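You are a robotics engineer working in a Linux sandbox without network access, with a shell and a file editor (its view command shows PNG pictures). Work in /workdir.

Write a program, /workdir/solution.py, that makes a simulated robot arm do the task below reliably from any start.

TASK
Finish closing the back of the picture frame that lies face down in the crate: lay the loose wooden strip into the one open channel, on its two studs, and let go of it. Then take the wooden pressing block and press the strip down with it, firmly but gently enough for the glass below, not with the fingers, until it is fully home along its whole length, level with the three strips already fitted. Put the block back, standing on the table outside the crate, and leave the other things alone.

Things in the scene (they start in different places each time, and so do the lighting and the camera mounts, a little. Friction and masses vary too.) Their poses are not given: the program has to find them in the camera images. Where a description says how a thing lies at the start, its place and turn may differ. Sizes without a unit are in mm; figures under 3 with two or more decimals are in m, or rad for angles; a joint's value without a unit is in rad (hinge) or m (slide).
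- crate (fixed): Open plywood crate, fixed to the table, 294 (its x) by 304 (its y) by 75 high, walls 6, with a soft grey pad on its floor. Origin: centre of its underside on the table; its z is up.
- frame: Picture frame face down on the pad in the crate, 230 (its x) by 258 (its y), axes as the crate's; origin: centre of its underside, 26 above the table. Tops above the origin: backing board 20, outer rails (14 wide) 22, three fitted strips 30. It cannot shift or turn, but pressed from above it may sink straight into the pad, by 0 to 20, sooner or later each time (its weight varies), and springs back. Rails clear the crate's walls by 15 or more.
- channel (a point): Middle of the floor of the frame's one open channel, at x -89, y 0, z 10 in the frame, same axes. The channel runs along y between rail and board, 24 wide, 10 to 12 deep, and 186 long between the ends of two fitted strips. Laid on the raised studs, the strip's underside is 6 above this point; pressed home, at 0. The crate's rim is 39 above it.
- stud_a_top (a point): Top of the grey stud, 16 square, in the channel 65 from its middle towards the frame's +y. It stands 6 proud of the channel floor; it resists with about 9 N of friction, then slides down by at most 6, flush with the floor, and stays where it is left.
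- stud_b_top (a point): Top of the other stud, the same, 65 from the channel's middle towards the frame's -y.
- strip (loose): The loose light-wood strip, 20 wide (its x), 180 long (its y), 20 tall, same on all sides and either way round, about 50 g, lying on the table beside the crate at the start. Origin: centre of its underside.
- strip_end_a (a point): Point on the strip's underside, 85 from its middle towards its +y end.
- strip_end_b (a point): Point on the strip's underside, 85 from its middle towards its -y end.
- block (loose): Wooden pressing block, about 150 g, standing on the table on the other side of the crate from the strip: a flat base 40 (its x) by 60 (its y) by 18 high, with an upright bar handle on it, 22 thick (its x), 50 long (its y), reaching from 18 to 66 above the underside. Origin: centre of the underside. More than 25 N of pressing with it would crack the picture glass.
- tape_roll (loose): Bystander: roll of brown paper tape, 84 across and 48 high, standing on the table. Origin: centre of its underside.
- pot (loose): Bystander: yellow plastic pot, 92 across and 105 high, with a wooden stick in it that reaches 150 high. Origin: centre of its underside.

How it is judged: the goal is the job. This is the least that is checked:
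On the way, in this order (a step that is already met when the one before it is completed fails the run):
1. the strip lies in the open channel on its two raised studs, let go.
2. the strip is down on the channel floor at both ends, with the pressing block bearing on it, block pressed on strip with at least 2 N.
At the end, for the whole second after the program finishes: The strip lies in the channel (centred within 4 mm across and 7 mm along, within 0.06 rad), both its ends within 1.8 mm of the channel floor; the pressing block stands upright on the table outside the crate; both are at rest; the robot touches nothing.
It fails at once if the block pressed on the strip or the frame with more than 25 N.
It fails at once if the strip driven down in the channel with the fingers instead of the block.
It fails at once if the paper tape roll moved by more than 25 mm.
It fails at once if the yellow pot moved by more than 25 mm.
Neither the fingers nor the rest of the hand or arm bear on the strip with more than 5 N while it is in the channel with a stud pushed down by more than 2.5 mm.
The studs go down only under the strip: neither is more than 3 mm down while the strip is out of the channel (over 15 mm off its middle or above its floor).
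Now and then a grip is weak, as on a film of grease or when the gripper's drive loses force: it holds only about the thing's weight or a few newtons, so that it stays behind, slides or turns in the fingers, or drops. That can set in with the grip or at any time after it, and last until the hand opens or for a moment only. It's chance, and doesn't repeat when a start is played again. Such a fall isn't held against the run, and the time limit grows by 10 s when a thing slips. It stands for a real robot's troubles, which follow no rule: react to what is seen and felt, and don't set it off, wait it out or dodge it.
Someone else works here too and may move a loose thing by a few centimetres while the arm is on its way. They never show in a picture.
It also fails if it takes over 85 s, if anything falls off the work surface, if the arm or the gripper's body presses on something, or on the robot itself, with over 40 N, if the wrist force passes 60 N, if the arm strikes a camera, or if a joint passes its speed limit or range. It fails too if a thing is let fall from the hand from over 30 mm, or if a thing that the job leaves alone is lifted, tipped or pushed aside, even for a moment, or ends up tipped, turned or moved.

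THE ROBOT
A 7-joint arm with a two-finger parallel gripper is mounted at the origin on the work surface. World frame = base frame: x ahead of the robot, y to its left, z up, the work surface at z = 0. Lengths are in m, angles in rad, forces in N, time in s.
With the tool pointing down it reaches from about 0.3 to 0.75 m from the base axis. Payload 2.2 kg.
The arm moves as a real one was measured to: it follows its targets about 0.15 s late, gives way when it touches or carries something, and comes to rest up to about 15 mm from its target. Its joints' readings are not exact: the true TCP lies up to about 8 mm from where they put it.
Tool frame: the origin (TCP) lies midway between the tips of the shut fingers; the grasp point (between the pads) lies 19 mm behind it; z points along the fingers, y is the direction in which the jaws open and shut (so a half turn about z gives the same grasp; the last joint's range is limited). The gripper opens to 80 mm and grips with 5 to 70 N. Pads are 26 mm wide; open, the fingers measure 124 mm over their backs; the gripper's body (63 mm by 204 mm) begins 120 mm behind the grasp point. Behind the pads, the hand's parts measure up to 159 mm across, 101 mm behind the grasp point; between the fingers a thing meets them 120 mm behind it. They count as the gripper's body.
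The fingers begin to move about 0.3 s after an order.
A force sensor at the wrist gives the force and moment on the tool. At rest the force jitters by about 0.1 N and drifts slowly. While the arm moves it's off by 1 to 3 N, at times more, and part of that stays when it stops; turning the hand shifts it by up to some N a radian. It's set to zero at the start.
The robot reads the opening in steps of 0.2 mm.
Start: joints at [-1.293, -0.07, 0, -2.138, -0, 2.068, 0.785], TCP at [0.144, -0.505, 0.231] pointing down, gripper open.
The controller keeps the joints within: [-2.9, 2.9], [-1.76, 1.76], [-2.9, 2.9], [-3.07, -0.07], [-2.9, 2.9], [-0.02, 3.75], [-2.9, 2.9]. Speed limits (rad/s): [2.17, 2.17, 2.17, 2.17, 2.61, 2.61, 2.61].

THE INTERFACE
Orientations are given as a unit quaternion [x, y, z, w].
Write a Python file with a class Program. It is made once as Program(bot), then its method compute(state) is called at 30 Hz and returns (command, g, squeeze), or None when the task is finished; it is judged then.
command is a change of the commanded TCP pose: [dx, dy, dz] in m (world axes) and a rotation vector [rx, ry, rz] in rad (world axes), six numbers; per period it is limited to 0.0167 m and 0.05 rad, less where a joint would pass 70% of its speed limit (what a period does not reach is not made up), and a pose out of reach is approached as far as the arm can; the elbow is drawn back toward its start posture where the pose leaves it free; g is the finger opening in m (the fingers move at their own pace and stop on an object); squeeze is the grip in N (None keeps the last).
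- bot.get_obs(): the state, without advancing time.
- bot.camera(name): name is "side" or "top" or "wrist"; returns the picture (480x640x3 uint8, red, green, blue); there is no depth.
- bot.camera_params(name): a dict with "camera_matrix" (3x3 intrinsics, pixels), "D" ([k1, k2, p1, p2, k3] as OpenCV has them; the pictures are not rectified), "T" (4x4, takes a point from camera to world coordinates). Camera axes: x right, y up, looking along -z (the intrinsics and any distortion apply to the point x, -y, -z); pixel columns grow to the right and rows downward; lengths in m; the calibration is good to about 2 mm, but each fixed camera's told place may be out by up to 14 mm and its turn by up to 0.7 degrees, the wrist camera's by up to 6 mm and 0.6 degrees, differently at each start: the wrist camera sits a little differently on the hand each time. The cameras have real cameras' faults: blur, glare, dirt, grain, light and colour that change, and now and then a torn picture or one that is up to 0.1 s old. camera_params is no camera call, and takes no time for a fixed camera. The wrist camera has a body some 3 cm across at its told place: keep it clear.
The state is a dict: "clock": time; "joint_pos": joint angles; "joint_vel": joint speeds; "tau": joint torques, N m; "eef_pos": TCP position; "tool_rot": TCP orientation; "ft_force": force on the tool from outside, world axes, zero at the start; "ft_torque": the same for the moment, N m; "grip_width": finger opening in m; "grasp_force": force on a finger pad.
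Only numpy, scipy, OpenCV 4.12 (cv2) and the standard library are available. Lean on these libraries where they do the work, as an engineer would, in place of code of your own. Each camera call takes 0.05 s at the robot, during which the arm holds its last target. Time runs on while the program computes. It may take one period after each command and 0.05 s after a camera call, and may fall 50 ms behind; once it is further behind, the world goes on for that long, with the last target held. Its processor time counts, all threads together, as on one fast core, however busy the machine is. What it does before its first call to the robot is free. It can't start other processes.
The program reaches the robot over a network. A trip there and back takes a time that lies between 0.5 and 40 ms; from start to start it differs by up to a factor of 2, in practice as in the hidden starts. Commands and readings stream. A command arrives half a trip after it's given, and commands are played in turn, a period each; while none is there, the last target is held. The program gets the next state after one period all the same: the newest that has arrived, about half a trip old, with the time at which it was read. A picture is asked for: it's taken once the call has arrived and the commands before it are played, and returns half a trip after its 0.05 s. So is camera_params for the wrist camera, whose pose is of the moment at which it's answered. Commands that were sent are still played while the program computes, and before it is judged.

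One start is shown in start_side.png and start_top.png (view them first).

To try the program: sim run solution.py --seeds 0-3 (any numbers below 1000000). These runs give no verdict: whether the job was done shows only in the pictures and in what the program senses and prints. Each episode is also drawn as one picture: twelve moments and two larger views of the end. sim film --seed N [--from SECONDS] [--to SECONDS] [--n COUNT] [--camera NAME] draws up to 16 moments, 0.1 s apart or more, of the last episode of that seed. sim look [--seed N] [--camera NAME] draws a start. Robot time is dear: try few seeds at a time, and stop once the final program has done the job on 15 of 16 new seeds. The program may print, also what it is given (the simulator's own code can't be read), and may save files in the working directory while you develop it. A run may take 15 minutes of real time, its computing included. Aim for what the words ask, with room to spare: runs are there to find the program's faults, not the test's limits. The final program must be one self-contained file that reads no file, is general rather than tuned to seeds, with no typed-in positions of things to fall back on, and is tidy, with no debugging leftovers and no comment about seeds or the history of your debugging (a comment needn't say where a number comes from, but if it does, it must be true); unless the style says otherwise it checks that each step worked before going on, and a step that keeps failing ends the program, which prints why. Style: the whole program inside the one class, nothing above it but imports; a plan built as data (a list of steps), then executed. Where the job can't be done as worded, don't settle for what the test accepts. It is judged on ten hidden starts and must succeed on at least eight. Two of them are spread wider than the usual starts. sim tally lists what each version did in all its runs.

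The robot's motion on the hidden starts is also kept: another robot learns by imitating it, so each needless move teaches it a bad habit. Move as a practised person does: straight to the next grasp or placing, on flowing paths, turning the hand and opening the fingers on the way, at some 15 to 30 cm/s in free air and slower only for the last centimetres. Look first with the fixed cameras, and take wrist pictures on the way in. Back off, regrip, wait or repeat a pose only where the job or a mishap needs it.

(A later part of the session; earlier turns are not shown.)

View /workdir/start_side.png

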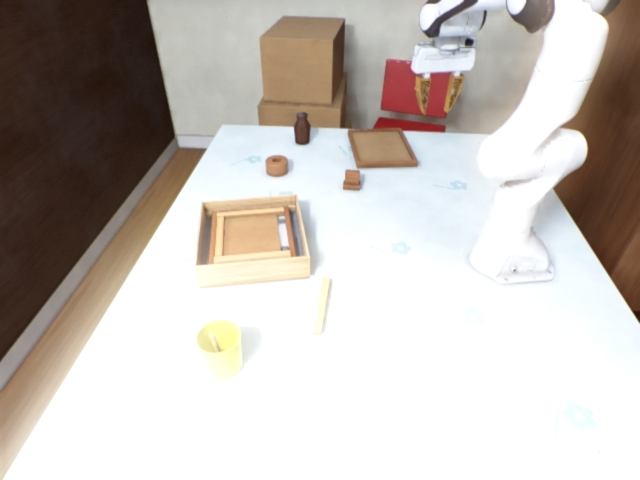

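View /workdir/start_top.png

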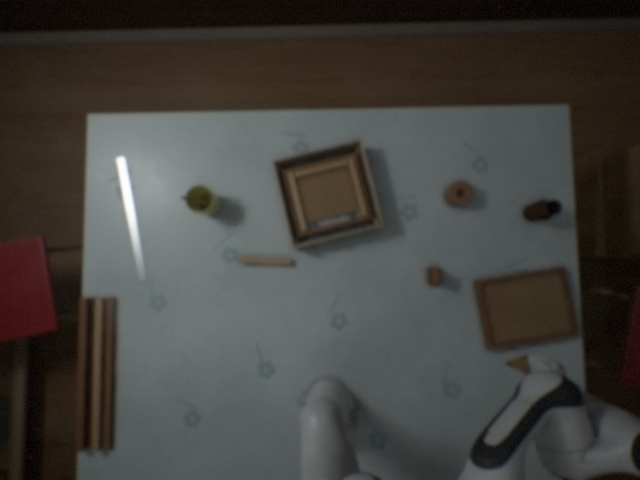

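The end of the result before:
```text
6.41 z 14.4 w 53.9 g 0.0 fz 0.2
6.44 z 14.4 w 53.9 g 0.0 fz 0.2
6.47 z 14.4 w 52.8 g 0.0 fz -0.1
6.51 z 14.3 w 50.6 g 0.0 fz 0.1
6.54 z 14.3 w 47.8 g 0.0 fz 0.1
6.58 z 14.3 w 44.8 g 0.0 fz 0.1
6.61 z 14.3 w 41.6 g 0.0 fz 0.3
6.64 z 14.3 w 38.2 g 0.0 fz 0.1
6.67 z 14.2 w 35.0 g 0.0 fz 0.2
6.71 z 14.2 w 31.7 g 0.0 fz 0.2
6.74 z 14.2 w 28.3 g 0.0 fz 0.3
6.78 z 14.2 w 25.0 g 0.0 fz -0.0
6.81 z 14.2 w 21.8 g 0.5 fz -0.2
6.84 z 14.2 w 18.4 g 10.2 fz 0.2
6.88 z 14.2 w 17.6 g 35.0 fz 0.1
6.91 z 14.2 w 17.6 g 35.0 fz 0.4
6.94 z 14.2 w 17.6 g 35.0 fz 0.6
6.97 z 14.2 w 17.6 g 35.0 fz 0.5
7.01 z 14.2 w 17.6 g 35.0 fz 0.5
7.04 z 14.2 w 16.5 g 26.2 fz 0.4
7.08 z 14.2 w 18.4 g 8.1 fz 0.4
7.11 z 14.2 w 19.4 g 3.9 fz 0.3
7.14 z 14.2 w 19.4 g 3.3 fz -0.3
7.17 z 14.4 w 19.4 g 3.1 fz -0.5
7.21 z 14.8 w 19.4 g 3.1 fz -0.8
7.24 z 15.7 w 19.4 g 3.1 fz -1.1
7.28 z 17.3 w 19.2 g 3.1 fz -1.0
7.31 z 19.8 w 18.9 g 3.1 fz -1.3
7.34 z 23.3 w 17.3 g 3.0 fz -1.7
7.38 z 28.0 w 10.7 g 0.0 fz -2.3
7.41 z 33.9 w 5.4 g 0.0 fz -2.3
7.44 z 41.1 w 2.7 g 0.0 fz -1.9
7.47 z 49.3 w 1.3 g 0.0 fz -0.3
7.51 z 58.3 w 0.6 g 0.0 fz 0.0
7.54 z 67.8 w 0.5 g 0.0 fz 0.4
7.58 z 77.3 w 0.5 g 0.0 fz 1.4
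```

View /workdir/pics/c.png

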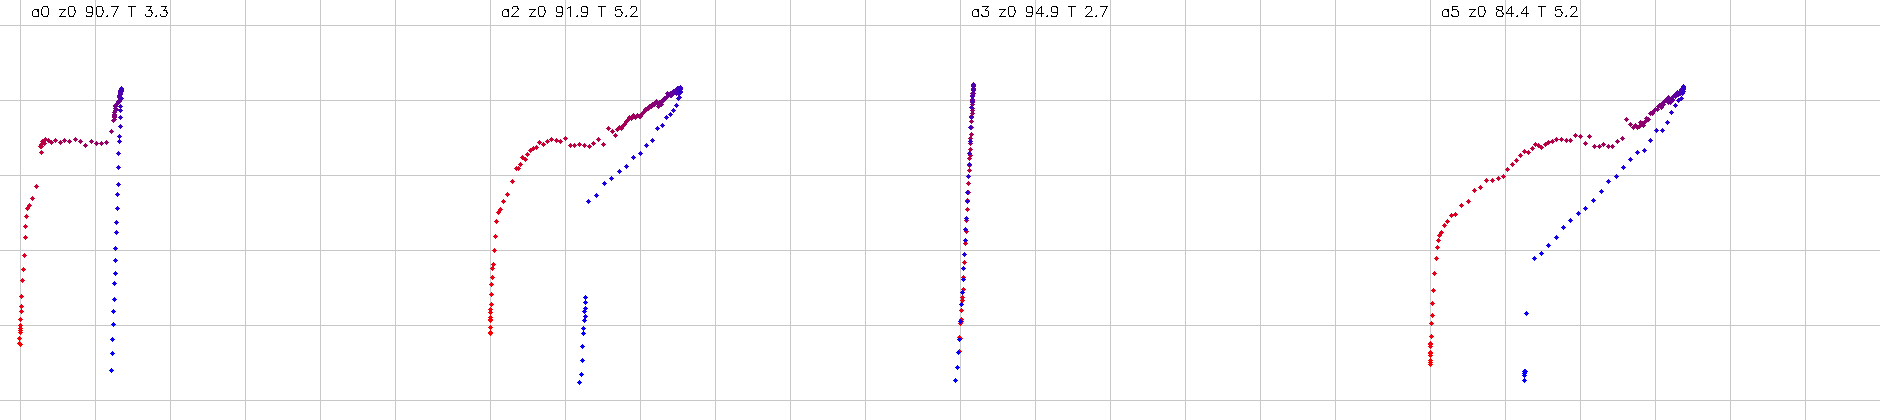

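```bash
cd /workdir; cat > t3.py <<'E'
from off import *
o=[]
for n,i,z in((3,9,.022),(3,10,.022),(3,10,.042),(3,15,.022),(3,15,.04),(0,11,.036),(2,10,.036),(1,9,.022)):
    d=load(f'a{n}');p,v=setup(d,i);F=[f for f in d['F'] if f['who']=='spot_frame'][1]['fit']['pose'];r=.0003
    A=F@np.array([[r,0,-.13],[0,-r,.14],[0,0,z],[0,0,1]]);im=cv2.warpPerspective(d['V'][i]['im'],v.matrix@np.linalg.inv(v.pose)[:3]@A,(240,934),flags=cv2.INTER_CUBIC|cv2.WARP_INVERSE_MAP)
    im=((im/im.max())**.7*255).astype(np.uint8)
    for x in((-115,-101,-77) if z<.03 else(-99,-79)): im[::6,round((x/1e3+.13)/r)]=(0,255,0)
    for x in(-129,-90,90,129): im[round((x/1e3+.14)/r),::6]=(0,255,0)
    o.append(im)
cv2.imwrite('pics/a.png',np.hstack(o)[...,::-1])
d=load('a3')
for l in d['L']:
    s=l[0]
    if 10.8<s['clock']<11.8: print('%.2f'%s['clock'],(s['eef_pos']-l[1][:3])*1e3,s['ft_force'],p.hand(s)[:3,:3].T@s['ft_torque']*1e3)
f=[f for f in d['F'] if f['who']=='spot_frame'][1]
for j in range(14): m=(f['edges']['line']==j)&f['fit']['found'];print(j,f['fit']['residual'][m])
E
python3 t3.py
```

View /workdir/pics/a.png

```text
10.81 [ 0.3 -0.2  4.6] [-0.1  0.1 -1. ] [ 57.1 -39.5   0.2]
10.84 [ 0.3 -0.2  4.7] [-0.   0.1 -1.2] [ 54.3 -46.9   5.2]
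10.88 [ 0.2 -0.2  4.7] [ 0.  -0.2 -1. ] [ 51.4 -44.3  -0.1]
10.91 [ 0.1 -0.2  4.7] [-0.1 -0.3 -0.7] [ 41.5 -48.    0.1]
10.94 [ 0.  -0.2  4.8] [-0.1 -0.2 -0.8] [ 41.  -43.4  -2.2]
10.97 [-0.  -0.2  4.8] [ 0.1 -0.2 -1. ] [ 43.8 -39.4   1.9]
11.01 [-0.1 -0.2  4.9] [ 0.2  0.  -1. ] [ 46.  -47.8  -0.1]
11.04 [-0.1 -0.2  4.9] [-0.2 -0.2 -0.9] [ 45.1 -41.8   3.8]
11.07 [-0.1 -0.2  4.9] [-0.1  0.  -1.3] [ 48.1 -41.7   1.5]
11.11 [-0.1 -0.1  5. ] [-0.1 -0.2 -1. ] [ 49.2 -44.1   1. ]
11.14 [-0.  -0.1  5. ] [ 0.1 -0.2 -1.3] [ 47.7 -41.7  -0.8]
11.18 [ 0.  -0.1  5. ] [-0.1 -0.  -1.2] [ 40.2 -43.2  -0.8]
11.21 [ 0.1 -0.   5. ] [ 0.2  0.  -0.7] [ 46.1 -40.3  -5.9]
11.24 [ 0.1 -0.   5. ] [-0.4 -0.1 -0.7] [ 33.4 -38.5  -6. ]
11.28 [ 0.1 -0.1  5.2] [-2.4 -0.   5.2] [-623.4 -182.6   -2.3]
11.31 [ 0.1 -0.1  1. ] [-2.1 -0.3  4.4] [-583.4  -74.8    8.7]
11.34 [ 0.1 -0.   1. ] [-2.1 -0.5  5.2] [-574.   -43.1   -1.5]
11.38 [ 0.1 -0.1  1. ] [-2.2 -0.1  5.5] [-591.4 -105.4    3.4]
11.41 [ 0.1 -0.1  1. ] [-2.2 -0.1  5.7] [-609.8 -120.6    7.2]
11.44 [ 0.1 -0.1  0.9] [-2.3 -0.3  5.8] [-602.4  -79.6   11.7]
11.47 [ 0.1 -0.1  0.9] [-2.4 -0.2  6. ] [-608.1  -83.5    2. ]
11.51 [ 0.1 -0.1  0.9] [-2.4 -0.2  6.2] [-625.2 -122.2    7. ]
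11.54 [ 0.1 -0.1  0.9] [-2.4 -0.3  6.4] [-635.5 -134.3    9.3]
11.57 [ 0.1 -0.1  0.9] [-2.5 -0.1  6.6] [-642.9 -145.8    2.1]
11.61 [ 0.1 -0.1  0.9] [-2.4 -0.   6.7] [-646.4 -157.9    8.5]
11.64 [ 0.1 -0.1  0.9] [-2.4 -0.   6.5] [-632.6 -178.    14. ]
11.68 [ 0.1 -0.1  0.9] [-2.5 -0.1  6.6] [-632.5 -181.5   14.2]
11.71 [ 0.1 -0.1  0.9] [-1.3  0.4  3.4] [-247.5 -153.7   -1.7]
11.74 [-0.  -0.2  0.8] [ 0.2  0.3 -0.7] [ 97.6 -70.5  -2.7]
11.78 [-0.2 -0.3  0.6] [-0.4 -0.2 -0.7] [-24.3 -46.2  -3.2]
0 [-0.3 -0.1  0.3  0.2  0.3  0.5  0.5  0.7  0.8  1.1  1.3  1.1  1.   0.9  0.9  0.6  0.4  0.3  0.2  0.2  0.2  0.1  0.1]
1 []
2 [-0.5 -0.6 -0.7]
3 [ 0.1  0.2  0.2  0.1  0.1  0.1  0.1  0.   0.  -0.   0.1  0.   0.   0.   0.  -0.1  0.   0.   0.   0.1  0.   0.1  0.1  0.1  0.1  0.1  0.1  0.2  0.3  0.2  0.2  0.3  0.3  0.3  0.3]
4 [-0.2 -0.5  0.4  0.3  0.5  0.4  0.3  0.2  0.1  0.1  0.1  0.   0.  -0.  -0.4 -0.2 -0.2 -0.3 -0.2 -0.2 -0.2 -0.2 -0.1 -0.2 -0.1 -0.2 -0.2 -0.1 -0.2 -0.2 -0.2 -0.4 -0.4 -0.4 -0.7 -0.7 -0.7
 -0.8 -0.8 -0.8]
5 [ 0.3  0.2  0.2  0.1  0.   0.   0.   0.  -0.  -0.1 -0.1 -0.1 -0.1 -0.  -0.1 -0.  -0.  -0.1 -0.1 -0.  -0.  -0.1 -0.  -0.2 -0.1 -0.1 -0.  -0.  -0.  -0.1 -0.1 -0.  -0.1 -0.1 -0.1 -0.1 -0.1
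 -0.1  0. ]
6 [-1.6 -1.3 -1.3 -1.  -1.  -1.  -1.  -1.  -0.9 -1.  -1.1 -1.1 -1.2 -1.2 -1.2 -1.3 -1.3 -1.3 -1.3 -1.3 -1.4 -1.3 -1.3 -1.3 -1.3 -1.4 -1.3 -1.3 -1.3 -1.3 -0.8 -0.4 -0.2 -0.5 -0.5]
7 [-1.4 -1.4]
8 [-0.7 -0.9 -0.8 -0.9]
9 []
10 [-0.7 -0.8 -1.1 -1.3 -1.3 -1.4 -1.4 -1.4 -1.5 -1.5 -2.  -2.1 -2. ]
11 [-0.2 -0.2 -0.1 -0.   0.   0.   0.1  0.1  0.1  0.2  0.3  1.7  2.   2.1  2.1]
12 []
13 [-0.6 -0.4 -0.4 -0.5]
```

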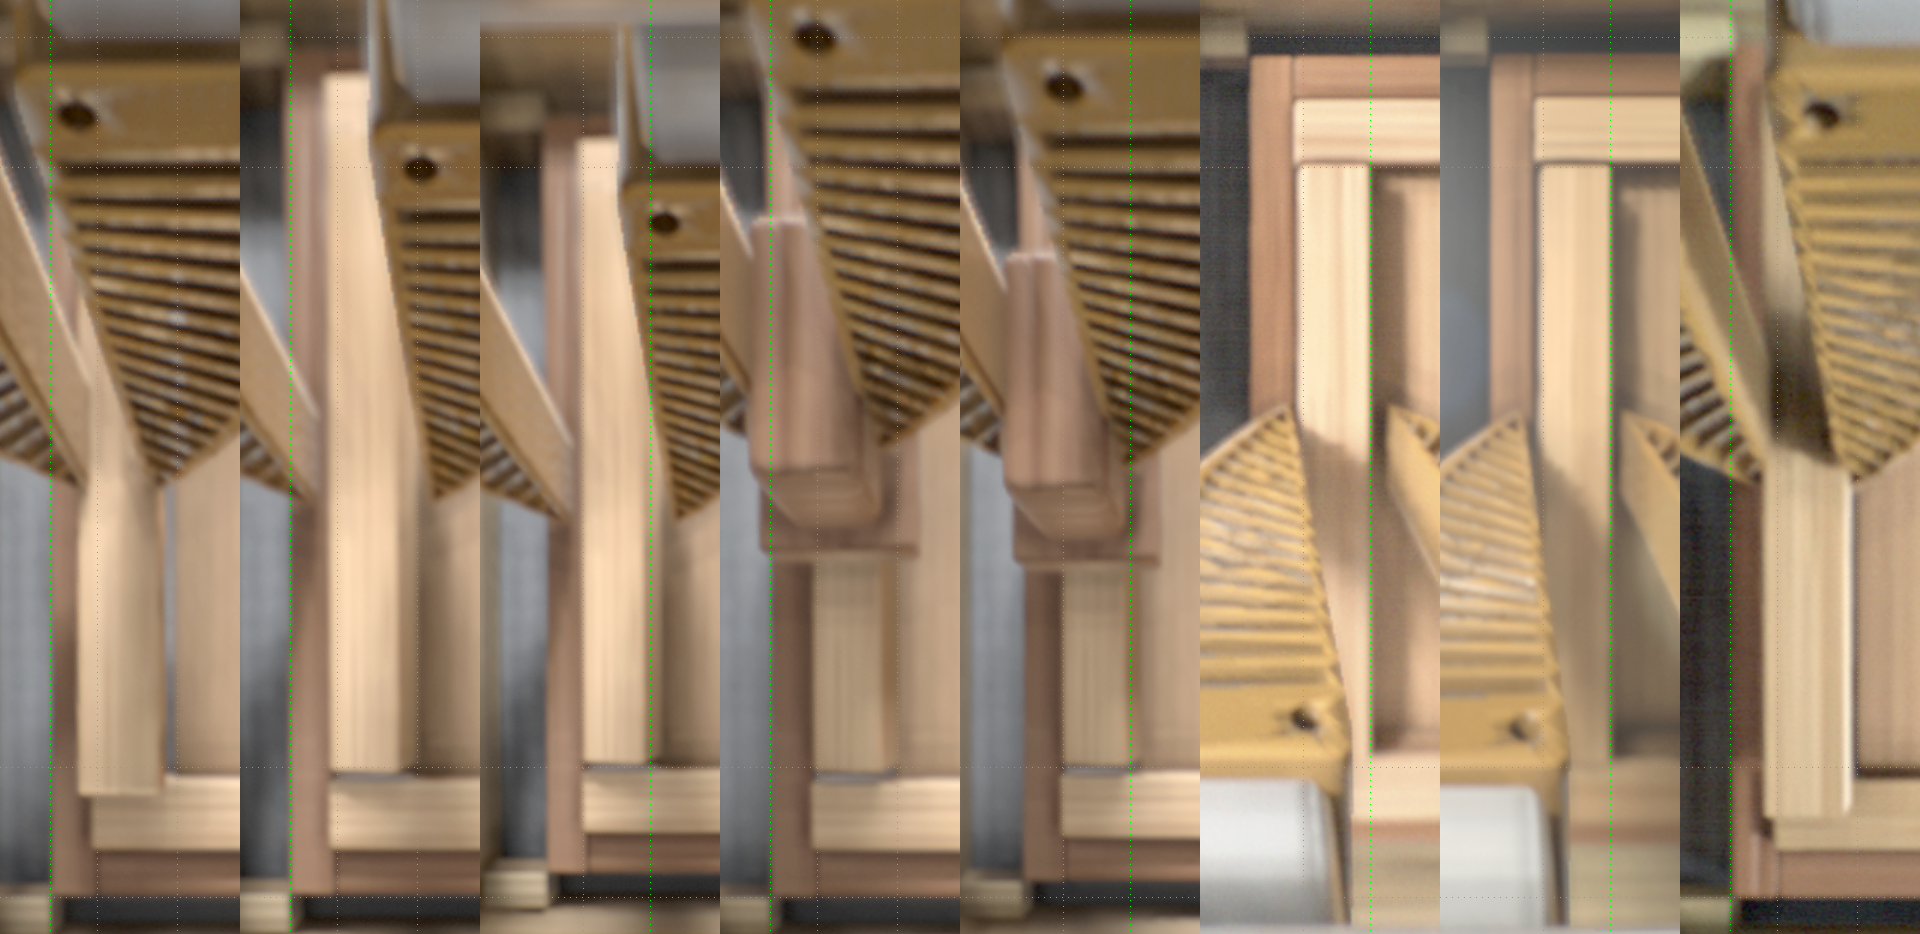

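```bash
cd /workdir; python3 - <<'E'
from ed import *
rep("    WOODEN, LIGHTER, DARKER = range(3)","    WOODEN, LIGHTER, DARKER, DIFFERENT = range(4)")
rep("    LAG = 0.19\n","    LAG = 0.19\n    TOUCH_HEIGHT = 0.0035  # height that the joints report with the fingertips on the table\n")
rep("PRESS_FORCE = 21.0","PRESS_FORCE = 20.5")
rep("grip_height=0.026","grip_height=0.023")
rep("squeeze=35, pose=None","squeeze=35, pose=None, lost=False");rep("squeeze=60, pose=None","squeeze=60, pose=None, lost=False")
rep('''            ("pick the block", self.pick, (self.block,), "pick the block"),
''','''            ("pick the block", self.pick, (self.block,), "pick the block"),
''')
rep('''        self.held = self.in_hand = None
''','''        self.first_top = self.frame_from_top = self.block_place = None
        self.held = self.in_hand = None
        self.laid = self.pressed = False
''')
rep('''                index = names.index(resume)
''','''                index = names.index(resume if self.laid or index == 0 else "pick the strip")
''')
method('survey','''
    def survey(self):
        """Find the things with the fixed cameras, and the wrist camera's place on the hand."""
        self.calibrate_wrist_camera()
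        top, side = self.fixed_view("top"), self.fixed_view("side")
        self.find_crate(top)
        for thing in (self.strip, self.block):
            thing.pose, score = self.find_on_table(thing, top, side)
            if score < 0.55:
                raise self.Mishap(f"the {thing.name} is not in view")
        self.first_top, self.frame_from_top = top, self.frame
        yield self.tick()
''')
method('pick','''
    def pick(self, thing):
        """Reach for a thing, following it with the wrist camera, and grip it."""
        if self.held:
            return
        if thing.lost:
            yield from self.look_again(thing)
        on_table = self.on_table(thing.pose)
        grip = self.pose((0, 0, max(thing.grip_height, 0 if on_table else 0.012))) @ self.GRIP_AXES
        thing.pose = self.handier_way_round(thing.pose, self.channel())
        above = thing.shape[..., 2].max() - grip[2, 3] + 0.012
        self.travel(self.raised(thing.pose @ grip, max(above + 0.035, self.CLEAR - (thing.pose @ grip)[2, 3])))
        yield from self.wait(0.2)
        self.opening, self.squeeze = self.room_for_fingers(thing.pose), thing.squeeze
        yield from self.run(until=0.35)
        thing.lost = True
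        yield from self.watch(self.spot, thing)
        self.steer(thing.pose @ grip, 0.5)
        self.glide(self.raised(thing.pose @ grip, above), 0.75)
        for _ in range(4):
            yield from self.run(until=0.25)
            if (yield from self.watch(self.spot, thing)) < 0.012:
                break
            self.steer(thing.pose @ grip, 0.7)
        thing.lost = False
        if thing is self.strip and self.strip_is_seated(0.0025):
            self.laid = True
            return
        self.opening = self.room_for_fingers(thing.pose) if on_table else 0.036
        self.steer(thing.pose @ grip, 0.35)
        self.glide(thing.pose @ grip, 0.6 + 6 * above, delay=0 if on_table else 0.3)
        if (yield from self.run_guarded(7.0)):
            yield from self.back_off(f"the fingers met something beside the {thing.name}")
        if on_table:
            self.spot(thing, self.wrist_view(), search=False)
        miss = (np.linalg.inv(self.hand()) @ thing.pose @ grip)[:3, 3]
        if np.any(abs(miss) > (0.004, 0.004, 0.0025)):
            self.glide(thing.pose @ grip, 0.3)
        yield from self.close_on(thing)
        if thing is self.block and self.block_place is None:
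            self.block_place = thing.pose
''')
method('lay_strip','''
    def lay_strip(self):
        """Carry the strip to the channel, set it on the studs and let go."""
        if self.laid:
            return
        seat = yield from self.carry_to_channel(self.STUD_RISE, hover=0.024)

        def gap():
            return (np.linalg.inv(seat) @ self.hand() @ self.in_hand)[2, 3]

        yield from self.lower(self.hand_for(seat, -0.002), 0.024, 2.0)
        for angle in np.arange(0, 6 * np.pi, 0.17):  # caught on an edge: circle under a light load
            if gap() < 0.0025:
                break
            self.touching = True
            self.goal[:2] = self.hand_for(seat, 0)[:2, 3] + min(0.0012 * angle, 0.008) * np.r_[np.cos(angle), np.sin(angle)]
            yield self.push(3.0)
        if self.touching:
            self.goal[:2] = self.state["eef_pos"][:2]
        felt_seated = gap() < 0.0025
        self.strip.pose = self.hand() @ self.in_hand
        yield from self.let_go(0.036)
        self.opening = 0.054
        self.glide(self.raised(self.hand(), self.CLEAR + 0.015 - self.state["eef_pos"][2]), 0.75)
        yield from self.run(until=0.3)
        yield from self.watch(self.spot, self.strip)
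        if not self.strip_is_seated(0.004 if felt_seated else 0.0025):
            raise self.Mishap("the strip does not lie in the channel")
        self.laid = True
''')
method('press_strip','''
    def press_strip(self):
        """Press on the strip's middle, and over the studs too if that does not bring it home."""
        if self.pressed:
            return
        top = yield from self.carry_to_channel(self.STRIP[0, 1, 2] + self.STUD_RISE, hover=0.012)
        yield from self.touch(top)
        first = self.state["eef_pos"][2]
        excess = first - self.hand_for(top, 0)[2, 3]
        if excess > 0.0035:
            self.laid = False
            yield from self.return_block()
            raise self.Mishap("the strip stands too high to be on its studs")
        # The frame springs back when the block eases off, so what is left of the travel is the strip's.
        for attempt, along in enumerate((0.0, 0.055, -0.055, 0.0)):
            if attempt:
                self.glide(self.raised(self.hand(), 0.012), 0.35)
                self.glide(self.hand_for(top @ self.pose((0, along, 0)), 0.006), 0.8, delay=0.2)
                yield from self.run()
                yield from self.touch(top @ self.pose((0, along, 0)))
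            yield from self.bear_down(self.PRESS_FORCE - (3 if along else 0))
            if not along and first - min(excess + 0.002, 0) - self.state["eef_pos"][2] > self.STUD_RISE - 0.0007 + min(excess + 0.002, 0) / 2:
                self.pressed = True
                return
        raise self.Mishap("the strip does not go home")
''')
method('return_block','''
    def return_block(self):
        """Stand the block where it was taken from."""
        place = self.handier_way_round(self.block_place)
        self.travel(self.hand_for(place, self.CLEAR))
        yield from self.run(until=0.4)
        self.check_grip(self.wrist_view())
        self.glide(self.hand_for(place, 0.010), 0.95)
        yield from self.run(until=0.05)
        yield from self.touch(place)
        self.block.pose = place
        yield from self.let_go(self.room_for_fingers(place))
        self.glide(self.raised(self.hand(), 0.075), 0.7)
        yield from self.run(until=-0.15)
        self.block.lost = True
        yield from self.watch(self.spot, self.block)
        self.block.lost = False
''')
rep('''    def close_on(''','''    def carry_to_channel(self, level, hover):
        """Bring the held thing over a level above the channel's floor; returns its pose at that level."""
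        place = np.linalg.inv(self.frame) @ self.handier_way_round(self.channel(level))
        self.travel(self.hand_for(self.frame @ place, self.CLEAR - (self.frame @ place)[2, 3]))
        if self.held is self.strip and self.on_table(self.strip.pose):
            yield from self.wait(0.3)
            self.measure_grip(self.wrist_view())
        yield from self.run(until=0.25)
        yield from self.watch(self.spot_frame)
        self.steer(self.hand_for(self.frame @ place, 0), 0.45)
        self.glide(self.hand_for(self.frame @ place, hover), 0.65)
        for _ in range(3):
            if (yield from self.run_guarded(5.0)):
                self.glide(self.raised(self.hand(), 0.01), 0.4)
                yield from self.run(until=-self.LAG)
            yield from self.watch(self.spot_frame)
            target = self.hand_for(self.frame @ place, 0)
            settled = np.all(abs(self.to_vector(target) - self.goal) < (0.006, 0.006, np.inf, 0.04, 0.04, 0.04))
            self.steer(target, 0.3 if settled else 0.5)
            if settled:
                break
        return self.frame @ place

    def watch(self, look, *arguments):
        """Take wrist pictures while moving on, until a look succeeds; returns its result."""
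        for _ in range(5):
            result = look(*arguments, self.wrist_view())
            if result is not None:
                return result
            yield from self.wait(0.15)
        raise self.Mishap("the wrist camera does not see what it should")

    def lose_grip(self):
        """The held thing is gone: stop, and note where it should have come to rest."""
        thing, self.held = self.held, None
        fallen = self.hand() @ self.in_hand
        thing.pose = self.settle(thing, fallen[None, :2, 3], np.array([self.yaw(fallen)]))[0]
        thing.lost = fallen[2, 3] - thing.pose[2, 3] > thing.shape[..., 2].max() + 0.015
        self.opening = 0.04
        self.brake()
        raise self.Mishap(f"the {thing.name} slipped out of the fingers")

    def look_again(self, thing):
        """Swing the arm out of the top camera's way and find a thing that has gone astray."""
        bearing = np.arctan2(thing.pose[1, 3], thing.pose[0, 3])
        bearing -= np.copysign(1.0, bearing)
        self.opening = 0.054
        self.travel(self.to_pose([0.45 * np.cos(bearing), 0.45 * np.sin(bearing), 0.17,
                                  np.clip(self.goal[3], bearing - 1.6, bearing + 3.1), 0, 0]))
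        yield from self.run(until=-0.1)
        top, side = self.fixed_view("top"), self.fixed_view("side")
        thing.pose, score = self.find_on_table(thing, top, side)
        if score < 0.72:
            thing.pose = self.find_by_change(thing, top)

    def close_on(''')
rep('''    def bear_down(''','''    def touch(self, pose):
        """Lower the held thing until it stands on something, at about a given pose."""
        if not (yield from self.lower(self.hand_for(pose, -0.02), 0.018, 2.0)):
            raise self.Mishap(f"nothing is felt under the {self.held.name}")

    def push(self, force):
        """One period of steering the downward load towards a force."""
        self.goal[2] -= np.clip(0.0025 * (force - self.load()), -0.04, 0.03) * self.DT
        return self.tick()

    def bear_down(''')
method('bear_down','''
    def bear_down(self, force):
        """From a light touch, press with a force until nothing gives any more, then ease off."""
        heights = []
        for _ in range(300):
            yield self.push(force)
            heights = heights + [self.state["eef_pos"][2]] if self.load() > force - 1.0 else []
            if len(heights) > 8 and heights[-9] - heights[-1] < 3e-4:
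                break
        for _ in range(120):
            yield self.push(-7.0)
            if self.load() < 2.0:
                break
''')
method('room_for_fingers','''
    def room_for_fingers(self, pose):
        """The widest useful opening at which the fingers' backs stay well clear of the crate."""
        for opening in np.arange(0.054, 0.037, -0.002):
            out = opening / 2 + 0.036
            backs = self.corners(np.array([[-out, -0.013, 0], [out, 0.013, 0]]))
            if not self.on_table(pose) or self.outside_crate(self.apply(pose, backs)).min() > 0.015:
                break
        return opening

    def on_table(self, pose):
        return pose[2, 3] < self.TOUCH_HEIGHT + 0.01

    def channel(self, level=0.0):
        return self.frame @ self.pose(self.CHANNEL + (0, 0, level))

    def strip_is_seated(self, tolerance):
        ends = self.apply(np.linalg.inv(self.channel(self.STUD_RISE)) @ self.strip.pose, [(0, -0.09, 0), (0, 0.09, 0)])
        return (abs(ends[:, 0]).max() < tolerance and abs(ends[:, 1].mean()) < tolerance + 0.001
                and ends[:, 2].max() < tolerance + 0.001)
''')
rep('''    def path_point(self):''','''    def brake(self):
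        """Drop the rest of the path and come to a stop, without sinking further."""
        point = self.path_point()
        point[2] = max(point[2], self.state["eef_pos"][2])
        self.goal, self.strokes = point, []

    def path_point(self):''')
rep('''            raise self.Mishap(f"the {self.held.name} slipped out of the fingers")
        before''','''            self.lose_grip()
        before''')
rep("self.pose((0.5, 0, 0))","self.pose((0.5, 0, self.TOUCH_HEIGHT))")
rep("self.pose((0.45, 0, 0)), 0.6, range","self.pose((0.45, 0, self.TOUCH_HEIGHT)), 0.6,\n                           range")
rep('''        pose, score = max(candidates, key=lambda candidate: candidate[1])
        if score < 0.55:
            raise self.Mishap(f"the {thing.name} is not in view")
        return pose
''','''        return max(candidates, key=lambda candidate: candidate[1])

    def find_by_change(self, thing, top):
        """Find a thing that fell in or against the crate, by what has changed since the first look."""
        change = np.log(cv2.GaussianBlur(top.rgb, (0, 0), 1) + 0.05) - np.log(cv2.GaussianBlur(self.first_top.rgb, (0, 0), 1) + 0.05)
        change -= cv2.GaussianBlur(change, (0, 0), 20)
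        top.wood = 0.5 * np.linalg.norm(change, axis=2) * (top.wood > 0.05)
        found = self.match(top, thing.shape, self.raised(self.crate, 0.05), 0.24, range(0, 180, 5), 0.004, 0.015)
        found.scores[:, self.outside_crate(found.places) > 0.09] = 0
        pose, _ = self.best(found)
        return self.settle(thing, pose[None, :2, 3], np.array([self.yaw(pose)]))[0]

    def ground(self, points):
        """Height of the table, the crate or the frame under points."""
        x, y, _ = np.moveaxis(self.apply(np.linalg.inv(self.frame), points) * 1000, -1, 0)
        y, outside = abs(y), self.outside_crate(points)
        in_channel = (abs(x + 89) < 12) & (y < 93)
        heights = np.select([outside > 0, outside > -0.006, (abs(x) > 115) | (y > 129), (abs(x) > 101) | (y > 115),
                             (y > 93) | (x > 78), in_channel],
                            [0, 75, 26, 48, 56, 56 if self.pressed else 62 if self.laid else 42], 46)
        return heights / 1000 + self.frame[2, 3] - self.FRAME_HEIGHT

    def settle(self, thing, places, yaws):
        """The poses in which a thing comes to rest at places, tipping along its length."""
        half_x, half_y, _ = thing.shape[0, 1]
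        along = np.linspace(-half_y, half_y, 37)
        across, ahead = np.c_[np.cos(yaws), np.sin(yaws), 0 * yaws], np.c_[-np.sin(yaws), np.cos(yaws), 0 * yaws]
        spine = np.c_[places, 0 * yaws + 0.05][:, None] + along[:, None] * ahead[:, None]
        ground = np.max([self.ground(spine + side * across[:, None]) for side in (-half_x, 0, half_x)], axis=0)
        slopes = np.linspace(-0.8, 0.8, 41) * abs(np.linspace(-0.8, 0.8, 41))
        heights = np.array([(ground - slope * along).max(1) for slope in slopes])
        poses = np.tile(np.eye(4), (len(yaws), 1, 1))
        poses[:, :3, :3] = Rotation.from_euler("ZX", np.c_[yaws, np.arctan(slopes[heights.argmin(0)])]).as_matrix()
        poses[:, :3, 3] = np.c_[places, heights.min(0)]
        return poses
''')
method('spot','''
    def spot(self, thing, view, search=True):
        """Update a thing's pose from a wrist picture; returns how far that moved it, or None if unseen."""
        if self.on_table(thing.pose):
            pose = self.see_on_table(thing, view, search)
        else:
            pose = self.see_in_crate(thing, view)
        if pose is None:
            return None
        shift = np.linalg.norm((pose - thing.pose)[:2, 3])
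        thing.pose = pose
        return shift

    def see_on_table(self, thing, view, search):
        pose = thing.pose
        if search:
            turns = range(-36, 37, 6) if thing is self.strip else range(-90, 90, 10)
            pose, _ = self.best(self.match(view, thing.shape, pose, 0.08, turns, 0.0025, 0.012))
        # Only the strip is long enough to tell its height, and only in a picture taken at rest.
        depth = 0.001 if thing is self.strip and not search else 1e-5
        for reaches, spread in (((8, 5), 1e-5), ((4, 2), depth)):
            fit = self.fit(view, self.outline(view, thing.shape, pose), pose, (0.01, 0.01, spread, 1e-5, 1e-5, 0.1), reaches)
            pose = fit.pose
        return pose if fit.support > 0.55 and fit.in_view > 0.6 else None

    def see_in_crate(self, thing, view):
        """Wood on wood: try resting poses near the last known one against the picture's edges."""
        before = self.frame
        self.spot_frame(view)
        guess = self.frame @ np.linalg.inv(before) @ thing.pose
        turn = 0.002 / thing.shape[0, 1, 1]
        for span in (2, 9):
            x, y, yaw = np.mgrid[-span:span + 1, -span:span + 1, -span // 2:span // 2 + 1].reshape(3, -1)
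            poses = self.settle(thing, self.apply(guess, np.c_[0.0015 * x, 0.002 * y, 0 * x])[:, :2], self.yaw(guess) + turn * yaw)
            fit = self.likeliest(view, thing.shape, guess, poses, (0.003, 0.003, 0.001, 0.015, 0.01, 0.03))
            if fit.score > 0.75:
                break
        return fit.pose if fit.score > 0.5 else None
''')
method('check_grip','''
    def measure_grip(self, view):
        """Measure how the held strip sits in the fingers, while the table is still behind it."""
        pose = view.hand @ self.in_hand
        fit = self.fit(view, self.outline(view, self.held.shape, pose), pose,
                       (0.0004, 0.001, 1e-5, 1e-5, 1e-5, 0.004), (4, 2))
        if fit.support > 0.55:
            self.in_hand = np.linalg.inv(view.hand) @ fit.pose

    def check_grip(self, view):
        """See whether the held thing has slid or turned between the pads, and if so, how it sits now."""
        shape, pose = self.held.shape, view.hand @ self.in_hand
        expected = self.likeliest(view, shape, pose, pose[None], (0.0005, 0.001, 0.0005, 0.005, 1e-5, 0.004))
        if expected.score > 0.7:
            return
        depth = shape[..., 2].max() - self.held.grip_height
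        slips = itertools.product(np.arange(-0.012, 0.013, 0.003), np.arange(-0.004, depth, 0.003), np.arange(-0.6, 0.61, 0.04))
        poses = np.array([view.hand @ self.twist([x, 0, z, 0, pitch, 0]) @ self.in_hand for x, z, pitch in slips])
        found = self.likeliest(view, shape, pose, poses, (0.0005, 0.002, 0.002, 0.03, 1e-5, 0.004))
        if found.score > expected.score + 0.2:
            print(f"The {self.held.name} has shifted in the fingers.")
            self.in_hand = np.linalg.inv(view.hand) @ found.pose
''')
method('spot_frame','''
    def spot_frame(self, view):
        """Update the frame's pose from a wrist picture; returns it, or None if unseen."""
        view = SimpleNamespace(**{**vars(view), "free": view.free.copy()})
        if self.held:
            self.check_grip(view)
            for box in self.held.shape:
                self.blank(view, self.apply(view.hand @ self.in_hand, self.corners(box)))
        edges = self.frame_edges(view)
        level = self.pose((*self.frame[:2, 3], self.TOUCH_HEIGHT + self.FRAME_HEIGHT), self.yaw(self.frame))
        pose = self.slide(view, edges, level, 0.05, (-3, -1.5, 0, 1.5, 3))
        fit = self.fit(view, edges, pose, (0.005, 0.005, 0.0005, 0.004, 0.004, 0.03), (7, 4, 3))
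        if fit.support < 0.55 or fit.in_view < 0.35:
            return None
        self.crate = self.pose(fit.pose[:3, 3] - self.frame[:3, 3]) @ self.crate
        self.frame = fit.pose
        return self.frame
''')
method('frame_edges','''
    def frame_edges(self, view):
        """Edges of the rails and fitted strips on the channel's half of the frame."""
        lines = [((-115, -125, 22), (-115, 0, 22), (1, 0, 0), self.WOODEN),
                 ((-115, 0, 22), (-115, 125, 22), (1, 0, 0), self.WOODEN)]
        for s in (-1, 1):
            lines += [((-113, 129 * s, 22), (40, 129 * s, 22), (0, -s, 0), self.WOODEN),
                      ((-98, 113 * s, 30), (40, 113 * s, 30), (0, -s, 0), self.LIGHTER),
                      ((-76, 93 * s, 30), (40, 93 * s, 30), (0, s, 0), self.LIGHTER),
                      ((-100, 93 * s, 30), (-100, 113 * s, 30), (1, 0, 0), self.LIGHTER)]
        if self.held is self.strip:  # the empty channel: a wall's foot shows if it faces the camera
            eye = self.apply(np.linalg.inv(self.frame), view.pose[:3, 3]) * 1000
            rail, board = (22 if eye[0] < -101 else 10), (20 if eye[0] > -77 else 10)
            lines += [((-101, -88, rail), (-101, 88, rail), (-1, 0, 0), self.WOODEN),
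                      ((-77, -88, board), (-77, 88, board), (1, 0, 0), self.WOODEN)]
        return self.sample([(np.divide(a, 1000), np.divide(b, 1000), inward, cue) for a, b, inward, cue in lines], 0.004)
''')
method('fixed_view','''
    def fixed_view(self, name):
        params = self.bot.camera_params(name)
        camera = params["T"]
        if name == "top" and self.frame_from_top is not None:  # line it up with what the wrist camera saw
            camera = self.pose((self.frame - self.frame_from_top)[:3, 3]) @ camera
        view = self.make_view(self.bot.camera(name), params, camera)
        self.blank(view, self.apply(self.hand(), self.corners(np.array([[-0.04, -0.09, -0.15], [0.04, 0.09, 0.02]]))))
        return view
''')
rep("-colour[..., 2]]) / step","-colour[..., 2],\n                                        np.linalg.norm(colour, axis=2) / 2]) / step")
method('fit','''
    def fit(self, view, edges, guess, spread, reaches):
        """Pull a model's edges onto the picture's, searching fewer pixels each round.

        spread is how far the guess may be off, along and about the model's own axes.
        """
        def pixels(change, offset=0.0):
            return self.project(view, self.apply(guess @ self.twist(change * spread), edges.points + offset))

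        change = np.zeros(6)
        for reach in reaches:
            at = pixels(change)
            normal = (pixels(change, 1e-3 * edges.along) - at) @ [[0, 1], [-1, 0]]
            inward = ((pixels(change, 1e-3 * edges.inward) - at) * normal).sum(1)
            normal *= (np.sign(inward) / np.linalg.norm(normal, axis=1))[:, None]
            steps = np.arange(-reach - 2, reach + 2.1, 0.5)
            rows = at[:, None] + steps[:, None] * normal[:, None]
            contrast, free = self.contrast(view, rows, edges.cue, 0.5)
            offset = steps[(contrast * np.exp(-(steps / reach / 2) ** 2)).argmax(1)]
            # Blur is even only in linear light, so that is where the edge's exact place is taken.
            sharp = (np.gradient(self.read(view.rgb, rows) ** 2.2, axis=1) ** 2).sum(2) ** 1.5 * (contrast > 0)
            near = sharp * (abs(steps - offset[:, None]) < 2.1) + 1e-20
            offset = near @ steps / near.sum(1)
            visible = free[:, abs(steps) <= 2].all(1)
            found = visible & (contrast.max(1) > 0.012)
            weight = visible / np.sqrt(np.bincount(edges.line, visible) + 4)[edges.line]  # lest long edges outvote short ones
            slope = np.transpose([((pixels(change + d) - at) * normal).sum(1) for d in np.eye(6) * 1e-3]) * 1e3
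            update = np.zeros(6)
            for scale in np.geomspace(1.5 * reach, max(1.2, reach / 2), 4):
                weighted = slope.T * found * weight / (1 + ((offset - slope @ update) / scale) ** 2) ** 2
                update = np.linalg.solve(weighted @ slope + np.eye(6), weighted @ offset - change)
            change += update
        residual = offset - slope @ update
        support = weight @ (found & (abs(residual) < 1.8)) / max(weight.sum(), 3)
        return SimpleNamespace(pose=guess @ self.twist(change * spread), support=support, in_view=visible.mean(),
                               residual=residual, found=found, visible=visible)

    def likeliest(self, view, shape, guess, poses, spread):
        """Refine the few poses whose top faces best match the picture's edges, and return the best fit."""
        edges = self.top_edges(view, shape, guess)
        fits = [self.fit(view, edges, pose, spread, (3, 2))
                for pose in poses[np.argsort(-self.edge_scores(view, edges, poses))[:3]]]
        for fit in fits:
            fit.score = self.edge_scores(view, edges, fit.pose[None])[0]
        return max(fits, key=lambda fit: fit.score)

    def edge_scores(self, view, edges, poses):
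        """For each pose, from 0 to 1: how clearly the picture steps across the model's edges."""
        at, ahead = (self.project(view, points @ poses[:, :3, :3].transpose(0, 2, 1) + poses[:, None, :3, 3])
                     for points in (edges.points, edges.points + 1e-3 * edges.along))
        normal = (ahead - at) @ [[0, 1], [-1, 0]]
        normal /= np.linalg.norm(normal, axis=2, keepdims=True)
        one, other = self.read(view.rgb, at + normal), self.read(view.rgb, at - normal)
        step = np.linalg.norm((one - other) / (one + other + 0.1), axis=2)
        weight = self.read(view.free, at) / np.sqrt(np.bincount(edges.line))[edges.line]
        return (np.tanh(step / 0.1) * weight).sum(1) / np.maximum(weight.sum(1), 6)
''')
rep('''        edges = self.sample(lines, 0.003)
        hulls = [cv2.convexHull(p) for p in pixels]
        outer = [all(cv2.pointPolygonTest(hull, p, True) < 0.1 for hull in hulls)
                 for p in self.project(view, self.apply(pose, edges.points))]
        return SimpleNamespace(**{key: values[outer] for key, values in vars(edges).items()})
''','''        edges = self.sample(lines, 0.003)
        hulls = [cv2.convexHull(p) for p in pixels]
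        outer = [all(cv2.pointPolygonTest(hull, p, True) < 0.1 for hull in hulls)
                 for p in self.project(view, self.apply(pose, edges.points))]
        return self.subset(edges, outer & (abs(edges.along[:, 2]) < 0.5))

    def top_edges(self, view, shape, pose):
        """Edge samples round the top face of each box, less those that the last box hides."""
        lines = []
        for box in shape:
            ring = self.corners(box)[[1, 3, 7, 5]]
            lines += [(a, b, ring.mean(0) - (a + b) / 2, self.DIFFERENT) for a, b in zip(ring, np.roll(ring, 1, axis=0))]
        edges = self.sample(lines, 0.004)
        hull = cv2.convexHull(self.project(view, self.apply(pose, self.corners(shape[-1]))).astype(np.float32))
        clear = [cv2.pointPolygonTest(hull, p, False) < 0 for p in self.project(view, self.apply(pose, edges.points))]
        return self.subset(edges, clear | (edges.line >= len(lines) - 4))

    @staticmethod
    def subset(edges, keep):
        return SimpleNamespace(**{key: values[keep] for key, values in vars(edges).items()})
''')
E
cat > t4.py <<'E'
from off import *
import time,sys
cv2.setNumThreads(1)
for n in range(6):
    d=load(f'a{n}');print('seed',n)
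    for i,f in {f['id']:f for f in d['F']}.items():
        if i==0: continue
        p,v=setup(d,i);last=[];o=p.fit
        def fit(v,e,*a):
            r=o(v,e,*a);last[:]=e,r;return r
        p.fit=fit;t=time.time();ex=''
        if f['who']=='spot':
            th=p.strip if f['edges']['points'][:,2].max()<.03 else p.block;th.pose=th.pose.copy();th.pose[2,3]=.0035
            r=p.spot(th,v)
            if v.hand[2,3]<.02: r=p.spot(th,v,False)
            ex=th.name
        elif f['who']=='spot_frame':
            T=v.hand@p.in_hand;g=p.likeliest(v,p.held.shape,T,T[None],(0.0005, 0.001, 0.0005, 0.005, 1e-5, 0.004));ex='frame grip %.2f'%g.score;t=time.time();r=p.spot_frame(v)
        else: continue
        e,g=last;print(' ',i,ex,r is not None,'%.0fms'%((time.time()-t)*1e3),g.pose[:3,3]*1e3,eul(g.pose),'%.2f %.2f'%(g.support,g.in_view),np.array([np.median(g.residual[m]) if (m:=(e.line==j)&g.found).any() else np.nan for j in np.unique(e.line)]))
E
OMP_NUM_THREADS=1 python3 t4.py
```

```text
seed 0
  3 strip True 45ms [ 614.1 -197.9    3.5] [-90.6   0.    0. ] 0.92 1.00 [ 0.8 -1.9  0.7 -0.3]
  4 strip True 43ms [ 607.9 -200.     3.5] [-91.2   0.    0. ] 0.77 1.00 [0.  0.4 nan 1. ]
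  5 strip True 44ms [ 610.6 -198.8    3.5] [-91.3   0.    0. ] 1.00 1.00 [-0.4  0.1 -0.8  0.3]
  6 strip True 48ms [ 609.8 -197.9    3.5] [-91.2   0.   -0. ] 0.86 1.00 [0.2 0.1 0.1 0.8]
  7 strip True 52ms [ 609.1 -198.1    3.9] [-91.2   0.   -0. ] 0.85 1.00 [-0.3  0.2 -0.3  0.9]
  9 frame grip 0.44 True 80ms [537.8 107.6  29.7] [-51.1  -0.    0. ] 0.85 0.68 [ 0.2 -0.  -0.5 -1.3  nan  nan -0.3  0.4  0.4  nan -0.8 -0.3]
  10 frame grip 0.65 True 79ms [537.1 106.9  29.6] [-51.1   0.   -0. ] 0.78 0.53 [ 0.1 -0.1  0.3 -1.4  1.9  nan -0.3  0.7  0.5  nan -1.9 -1.1]
  12 block True 54ms [549.2 407.9   3.5] [-74.1   0.    0. ] 0.96 1.00 [ 0.6 -0.4 -0.4 -0.3 -0.7  0.4  2.4]
  13 block True 53ms [545.6 406.7   3.5] [-74.4  -0.   -0. ] 1.00 1.00 [ 0.2 -0.   0.4  0.1  0.1  0.1]
  14 block True 51ms [544.1 406.1   3.5] [-74.   0.  -0.] 0.98 1.00 [-0.1  0.2  0.6  0.4  0.5  0.3]
  16 frame grip 0.50 True 137ms [559.7  78.   29.8] [-51.3   0.1  -0.1] 1.00 0.52 [ nan  0.2 -0.2 -0.5  0.8  nan -0.4  0.5  0.6 -0.8]
  17 block True 49ms [545.4 406.3   3.5] [-72.9  -0.   -0. ] 0.97 0.97 [ 0.9 -0.1  0.4  0.1 -0.2  0.1]
seed 1
  3 strip True 44ms [ 522.9 -298.3    3.5] [-136.8    0.    -0. ] 0.61 0.95 [ 3.5  nan  0.1 -0. ]
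  4 strip True 45ms [ 520.4 -293.6    3.5] [-137.4    0.     0. ] 1.00 1.00 [0.3 0.6 0.4 1.2]
  5 strip True 45ms [ 520.1 -293.6    3.5] [-137.   -0.   -0.] 0.81 1.00 [-0.3  0.3 -0.7  1.7]
  6 strip True 52ms [ 520.1 -293.9    4.3] [-136.8   -0.    -0. ] 1.00 1.00 [-0.3 -0.  -0.5 -0. ]
The strip has shifted in the fingers.
  8 frame grip 0.67 True 77ms [686.6 -76.6  30.5] [44.9 -0.   0.1] 0.88 0.71 [-0.3 -0.1 -1.   0.3  0.4 -0.4 -0.3 -1.4  1.4  nan -0.1  2.6]
  9 frame grip 0.68 True 80ms [685.2 -76.4  29.6] [44.6  0.  -0.1] 0.94 0.41 [ 0.1  0.2 -1.   0.4 -0.2 -2.5  nan  nan  4.1  nan  nan  nan]
  11 block False 65ms [461.8 227.5   3.5] [-163.2   -0.     0. ] 0.64 0.37 [-0.6  nan  nan -0.   1.4  nan]
  12 block True 59ms [461.8 231.4   3.5] [-136.6   -0.    -0. ] 0.98 0.73 [ 0.  -0.1  0.   0.4 -0.1  1.3  nan]
  13 block True 52ms [461.2 231.5   3.5] [-136.9    0.    -0. ] 0.97 1.00 [ 0.5  0.2  0.2  0.6 -0.5  1.2]
  14 block True 64ms [460.5 231.2   3.5] [-136.7    0.    -0. ] 0.98 0.89 [1.3 0.2 0.4 0.6 0.6 1. ]
  16 frame grip 0.63 True 141ms [685.1 -76.4  29.6] [44.6  0.  -0. ] 0.98 0.52 [ 0.2  0.2 -0.4  0.5  0.  -0.5 -0.8  nan  2.7 -0.7]
  17 block True 51ms [458.  235.1   3.5] [-135.8    0.     0. ] 0.98 0.90 [ 0.4  0.3  0.3  0.6 -0.5  1.2]
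seed 2
  3 strip False 44ms [ 489.7 -307.2    3.5] [-153.9    0.    -0. ] 0.44 0.87 [ 2.7  nan  1.1 -0. ]
  4 strip True 46ms [ 479.6 -293.5    3.5] [-155.8    0.    -0. ] 1.00 0.66 [0.1 nan 0.1 0. ]
  5 strip True 43ms [ 478.7 -291.7    3.5] [-156.   -0.    0.] 1.00 1.00 [-0.2  0.2 -0.3  0.2]
  6 strip True 51ms [ 478.1 -291.4    3.9] [-155.8   -0.     0. ] 1.00 1.00 [-0.3  0.3 -0.4  0.5]
  8 frame grip 0.67 True 75ms [612.8  69.5  29.5] [-43.6   0.    0. ] 0.85 0.61 [ 0.1  0.2 -1.4  nan -0.7  nan -0.3  0.5  0.2 -0.7  2.6  0.2]
  9 frame grip 0.84 True 36ms [583.4  95.9  30. ] [-43.6   0.   -0.1] 0.79 0.55 [ 0.3  0.3 -1.7 -1.3  2.3  nan -0.5  0.5  0.4  nan  1.5  0. ]
  11 block True 58ms [399.5 282.9   3.5] [-67.1   0.   -0. ] 0.98 0.80 [ 0.1  0.6  nan -0.3  1.   0.4]
  12 block True 57ms [400.5 278.1   3.5] [-69.1   0.    0. ] 0.95 1.00 [0.3 0.3 0.8 0.8 0.2 1.2]
  13 block True 56ms [397.3 279.9   3.5] [-67.3   0.   -0. ] 0.97 1.00 [0.8 0.3 0.3 0.5 0.2 0.6]
  15 frame grip 0.50 True 137ms [584.3  94.6  29.8] [-43.7   0.   -0.1] 0.78 0.58 [ 0.1 -0.  -1.7 -0.8 -3.   nan -0.2  0.6  0.4  nan]
  16 block True 55ms [398.6 280.4   3.5] [-66.3   0.   -0. ] 1.00 1.00 [ 0.2  0.   0.2  0.1 -0.1  0.1]
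seed 3
  3 strip False 47ms [ 493.3 -340.     3.5] [177.8   0.    0. ] 0.44 0.73 [0.6 nan 0.7 nan]
  4 strip True 45ms [ 489.8 -267.1    3.5] [-178.    0.    0.] 1.00 0.66 [0.1 1.  0.1 0.2]
  5 strip True 44ms [ 486.7 -269.1    3.5] [-178.   -0.    0.] 1.00 1.00 [-0.4 -0.  -0.8 -0.1]
  6 strip True 47ms [ 486.2 -268.1    4.3] [-178.   -0.   -0.] 0.96 1.00 [-0.2 -0.1 -0.5 -0.2]
  8 frame grip 0.87 False 34ms [562.   79.   29.5] [ 7. -0. -0.] 0.88 0.31 [ 0.1  0.2 -0.2  0.1 -0.2  nan  nan  nan  nan  nan  0.5  nan]
  9 frame grip 0.85 True 33ms [563.8  78.5  29.5] [ 6.8 -0.  -0.1] 0.72 0.49 [ 0.4  0.4 -0.4 -0.2 -0.7  nan  2.4  nan  nan  nan -4.2 -1.1]
  11 block False 48ms [503.1 303.9   3.5] [-166.8   -0.     0. ] 0.76 0.52 [-0.6  0.4  nan -0.2  0.6 -1.5  nan]
  12 block True 47ms [504.  307.2   3.5] [-152.1   -0.    -0. ] 0.83 1.00 [-0.2 -0.1 -0.6  3.5 -0.4  0.4  0.9]
  13 block True 47ms [501.9 307.1   3.5] [-152.7   -0.    -0. ] 0.94 0.91 [ 0.4  0.1 -0.   0.5 -0.2  1.6]
The block has shifted in the fingers.
  15 frame grip 0.56 True 137ms [557.9  77.5  29.5] [ 6.8 -0.  -0. ] 0.75 0.56 [ 0.1 -0.1 -0.3 -0.1 -0.5 -0.3 -2.4  nan  nan  nan]
  16 block True 49ms [504.5 306.1   3.5] [-153.   -0.    0.] 0.79 0.91 [ 0.1 -0.3 -0.1  3.4 -0.7  0.5]
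seed 4
  3 strip True 44ms [ 516.6 -227.     3.5] [-57.7   0.    0. ] 0.98 1.00 [ 0.1 -1.   0.2 -0.3]
  4 strip True 45ms [ 515.6 -223.9    3.5] [-57.7  -0.   -0. ] 1.00 1.00 [-0.3  0.3 -1.4  0.4]
  5 strip True 50ms [ 515.4 -223.7    4.2] [-57.6  -0.   -0. ] 0.96 1.00 [-0.3  0.4 -0.9  0.7]
  6 strip True 46ms [ 515.7 -225.     3.5] [-57.6  -0.   -0. ] 1.00 1.00 [-0.5  0.4 -1.   0.6]
  7 strip True 50ms [ 516.3 -224.7    3.5] [-57.5  -0.   -0. ] 1.00 1.00 [-0.3  0.4 -1.2  0.5]
  8 strip True 54ms [ 516.2 -224.     4.2] [-57.5  -0.   -0. ] 0.99 1.00 [-0.5  0.4 -1.2  0.7]
  10 frame grip 0.81 True 35ms [659.3  24.4  29.4] [-44.5  -0.   -0. ] 0.70 0.64 [ 0.   0.1 -4.1 -4.8  nan  nan  0.6 -0.8  0.5  nan -0.9 -0.5]
  11 strip False 49ms [ 495.3 -130.8    3.5] [-26.8  -0.   -0. ] 0.19 0.69 [nan 0.2 0.2 0.8]
  12 strip False 47ms [ 552.1 -196.3    3.5] [-25.5  -0.   -0. ] 0.09 0.78 [0.8 nan 0.2 nan]
  13 strip False 46ms [ 595.6 -141.8    3.5] [-60.9  -0.   -0. ] 0.07 0.93 [ nan -0.   nan  1.4]
  14 strip False 44ms [ 598.9 -148.     3.5] [-61.9  -0.   -0. ] 0.05 0.93 [ nan  0.   nan -1.6]
seed 5
  3 strip True 45ms [386.4 433.5   3.5] [-52.1  -0.    0. ] 0.98 0.98 [-0.3 -1.4 -0.3 -0.2]
  4 strip True 48ms [382.  430.4   3.5] [-52.8   0.    0. ] 1.00 1.00 [0.1 0.1 0.1 0.3]
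  5 strip True 50ms [381.7 429.6   4. ] [-52.9  -0.   -0. ] 0.91 1.00 [-0.3  0.2 -0.5  1.6]
  7 frame grip 0.86 True 38ms [550.3  98.9  29.5] [-23.4   0.   -0.1] 0.90 0.36 [ nan  nan -2.2  0.1  nan  0.1 -0.1  0.4  0.3  nan -0.3 -0.8]
  8 frame grip 0.82 True 39ms [519.9 113.4  29.8] [-23.7  -0.   -0.1] 0.77 0.53 [ 0.4  0.3 -1.3 -1.4 -3.2  nan -0.3  0.6  0.5  3.1 -0.  -1.6]
  10 block False 49ms [ 476.  -266.     3.5] [-3.  0.  0.] 0.00 0.81 [nan nan nan nan nan nan]
  11 block True 57ms [ 450.5 -331.1    3.5] [52.2 -0.  -0. ] 0.97 0.61 [-0.1 -0.  -0.4  0.2 -0.1  1.7  nan]
  12 block True 55ms [ 451.6 -330.4    3.5] [51.8 -0.  -0. ] 0.87 1.00 [0.2 0.1 0.3 0.3 0.1 2.2]
  13 block True 55ms [ 451.7 -329.1    3.5] [52.3 -0.  -0. ] 0.85 1.00 [0.2 0.7 0.4 0.3 0.2 3.2]
  15 frame grip 0.81 True 31ms [553.5  99.2  29.6] [-23.4   0.   -0.1] 0.89 0.56 [ 0.1  0.1 -3.7 -0.9 -2.3  nan -0.1  0.4  0.5 -0.4]
  16 block True 55ms [ 452.2 -330.1    3.5] [51.4 -0.  -0. ] 0.86 0.91 [ 0.1  0.2  0.1  0.4 -0.4  2.2]
```

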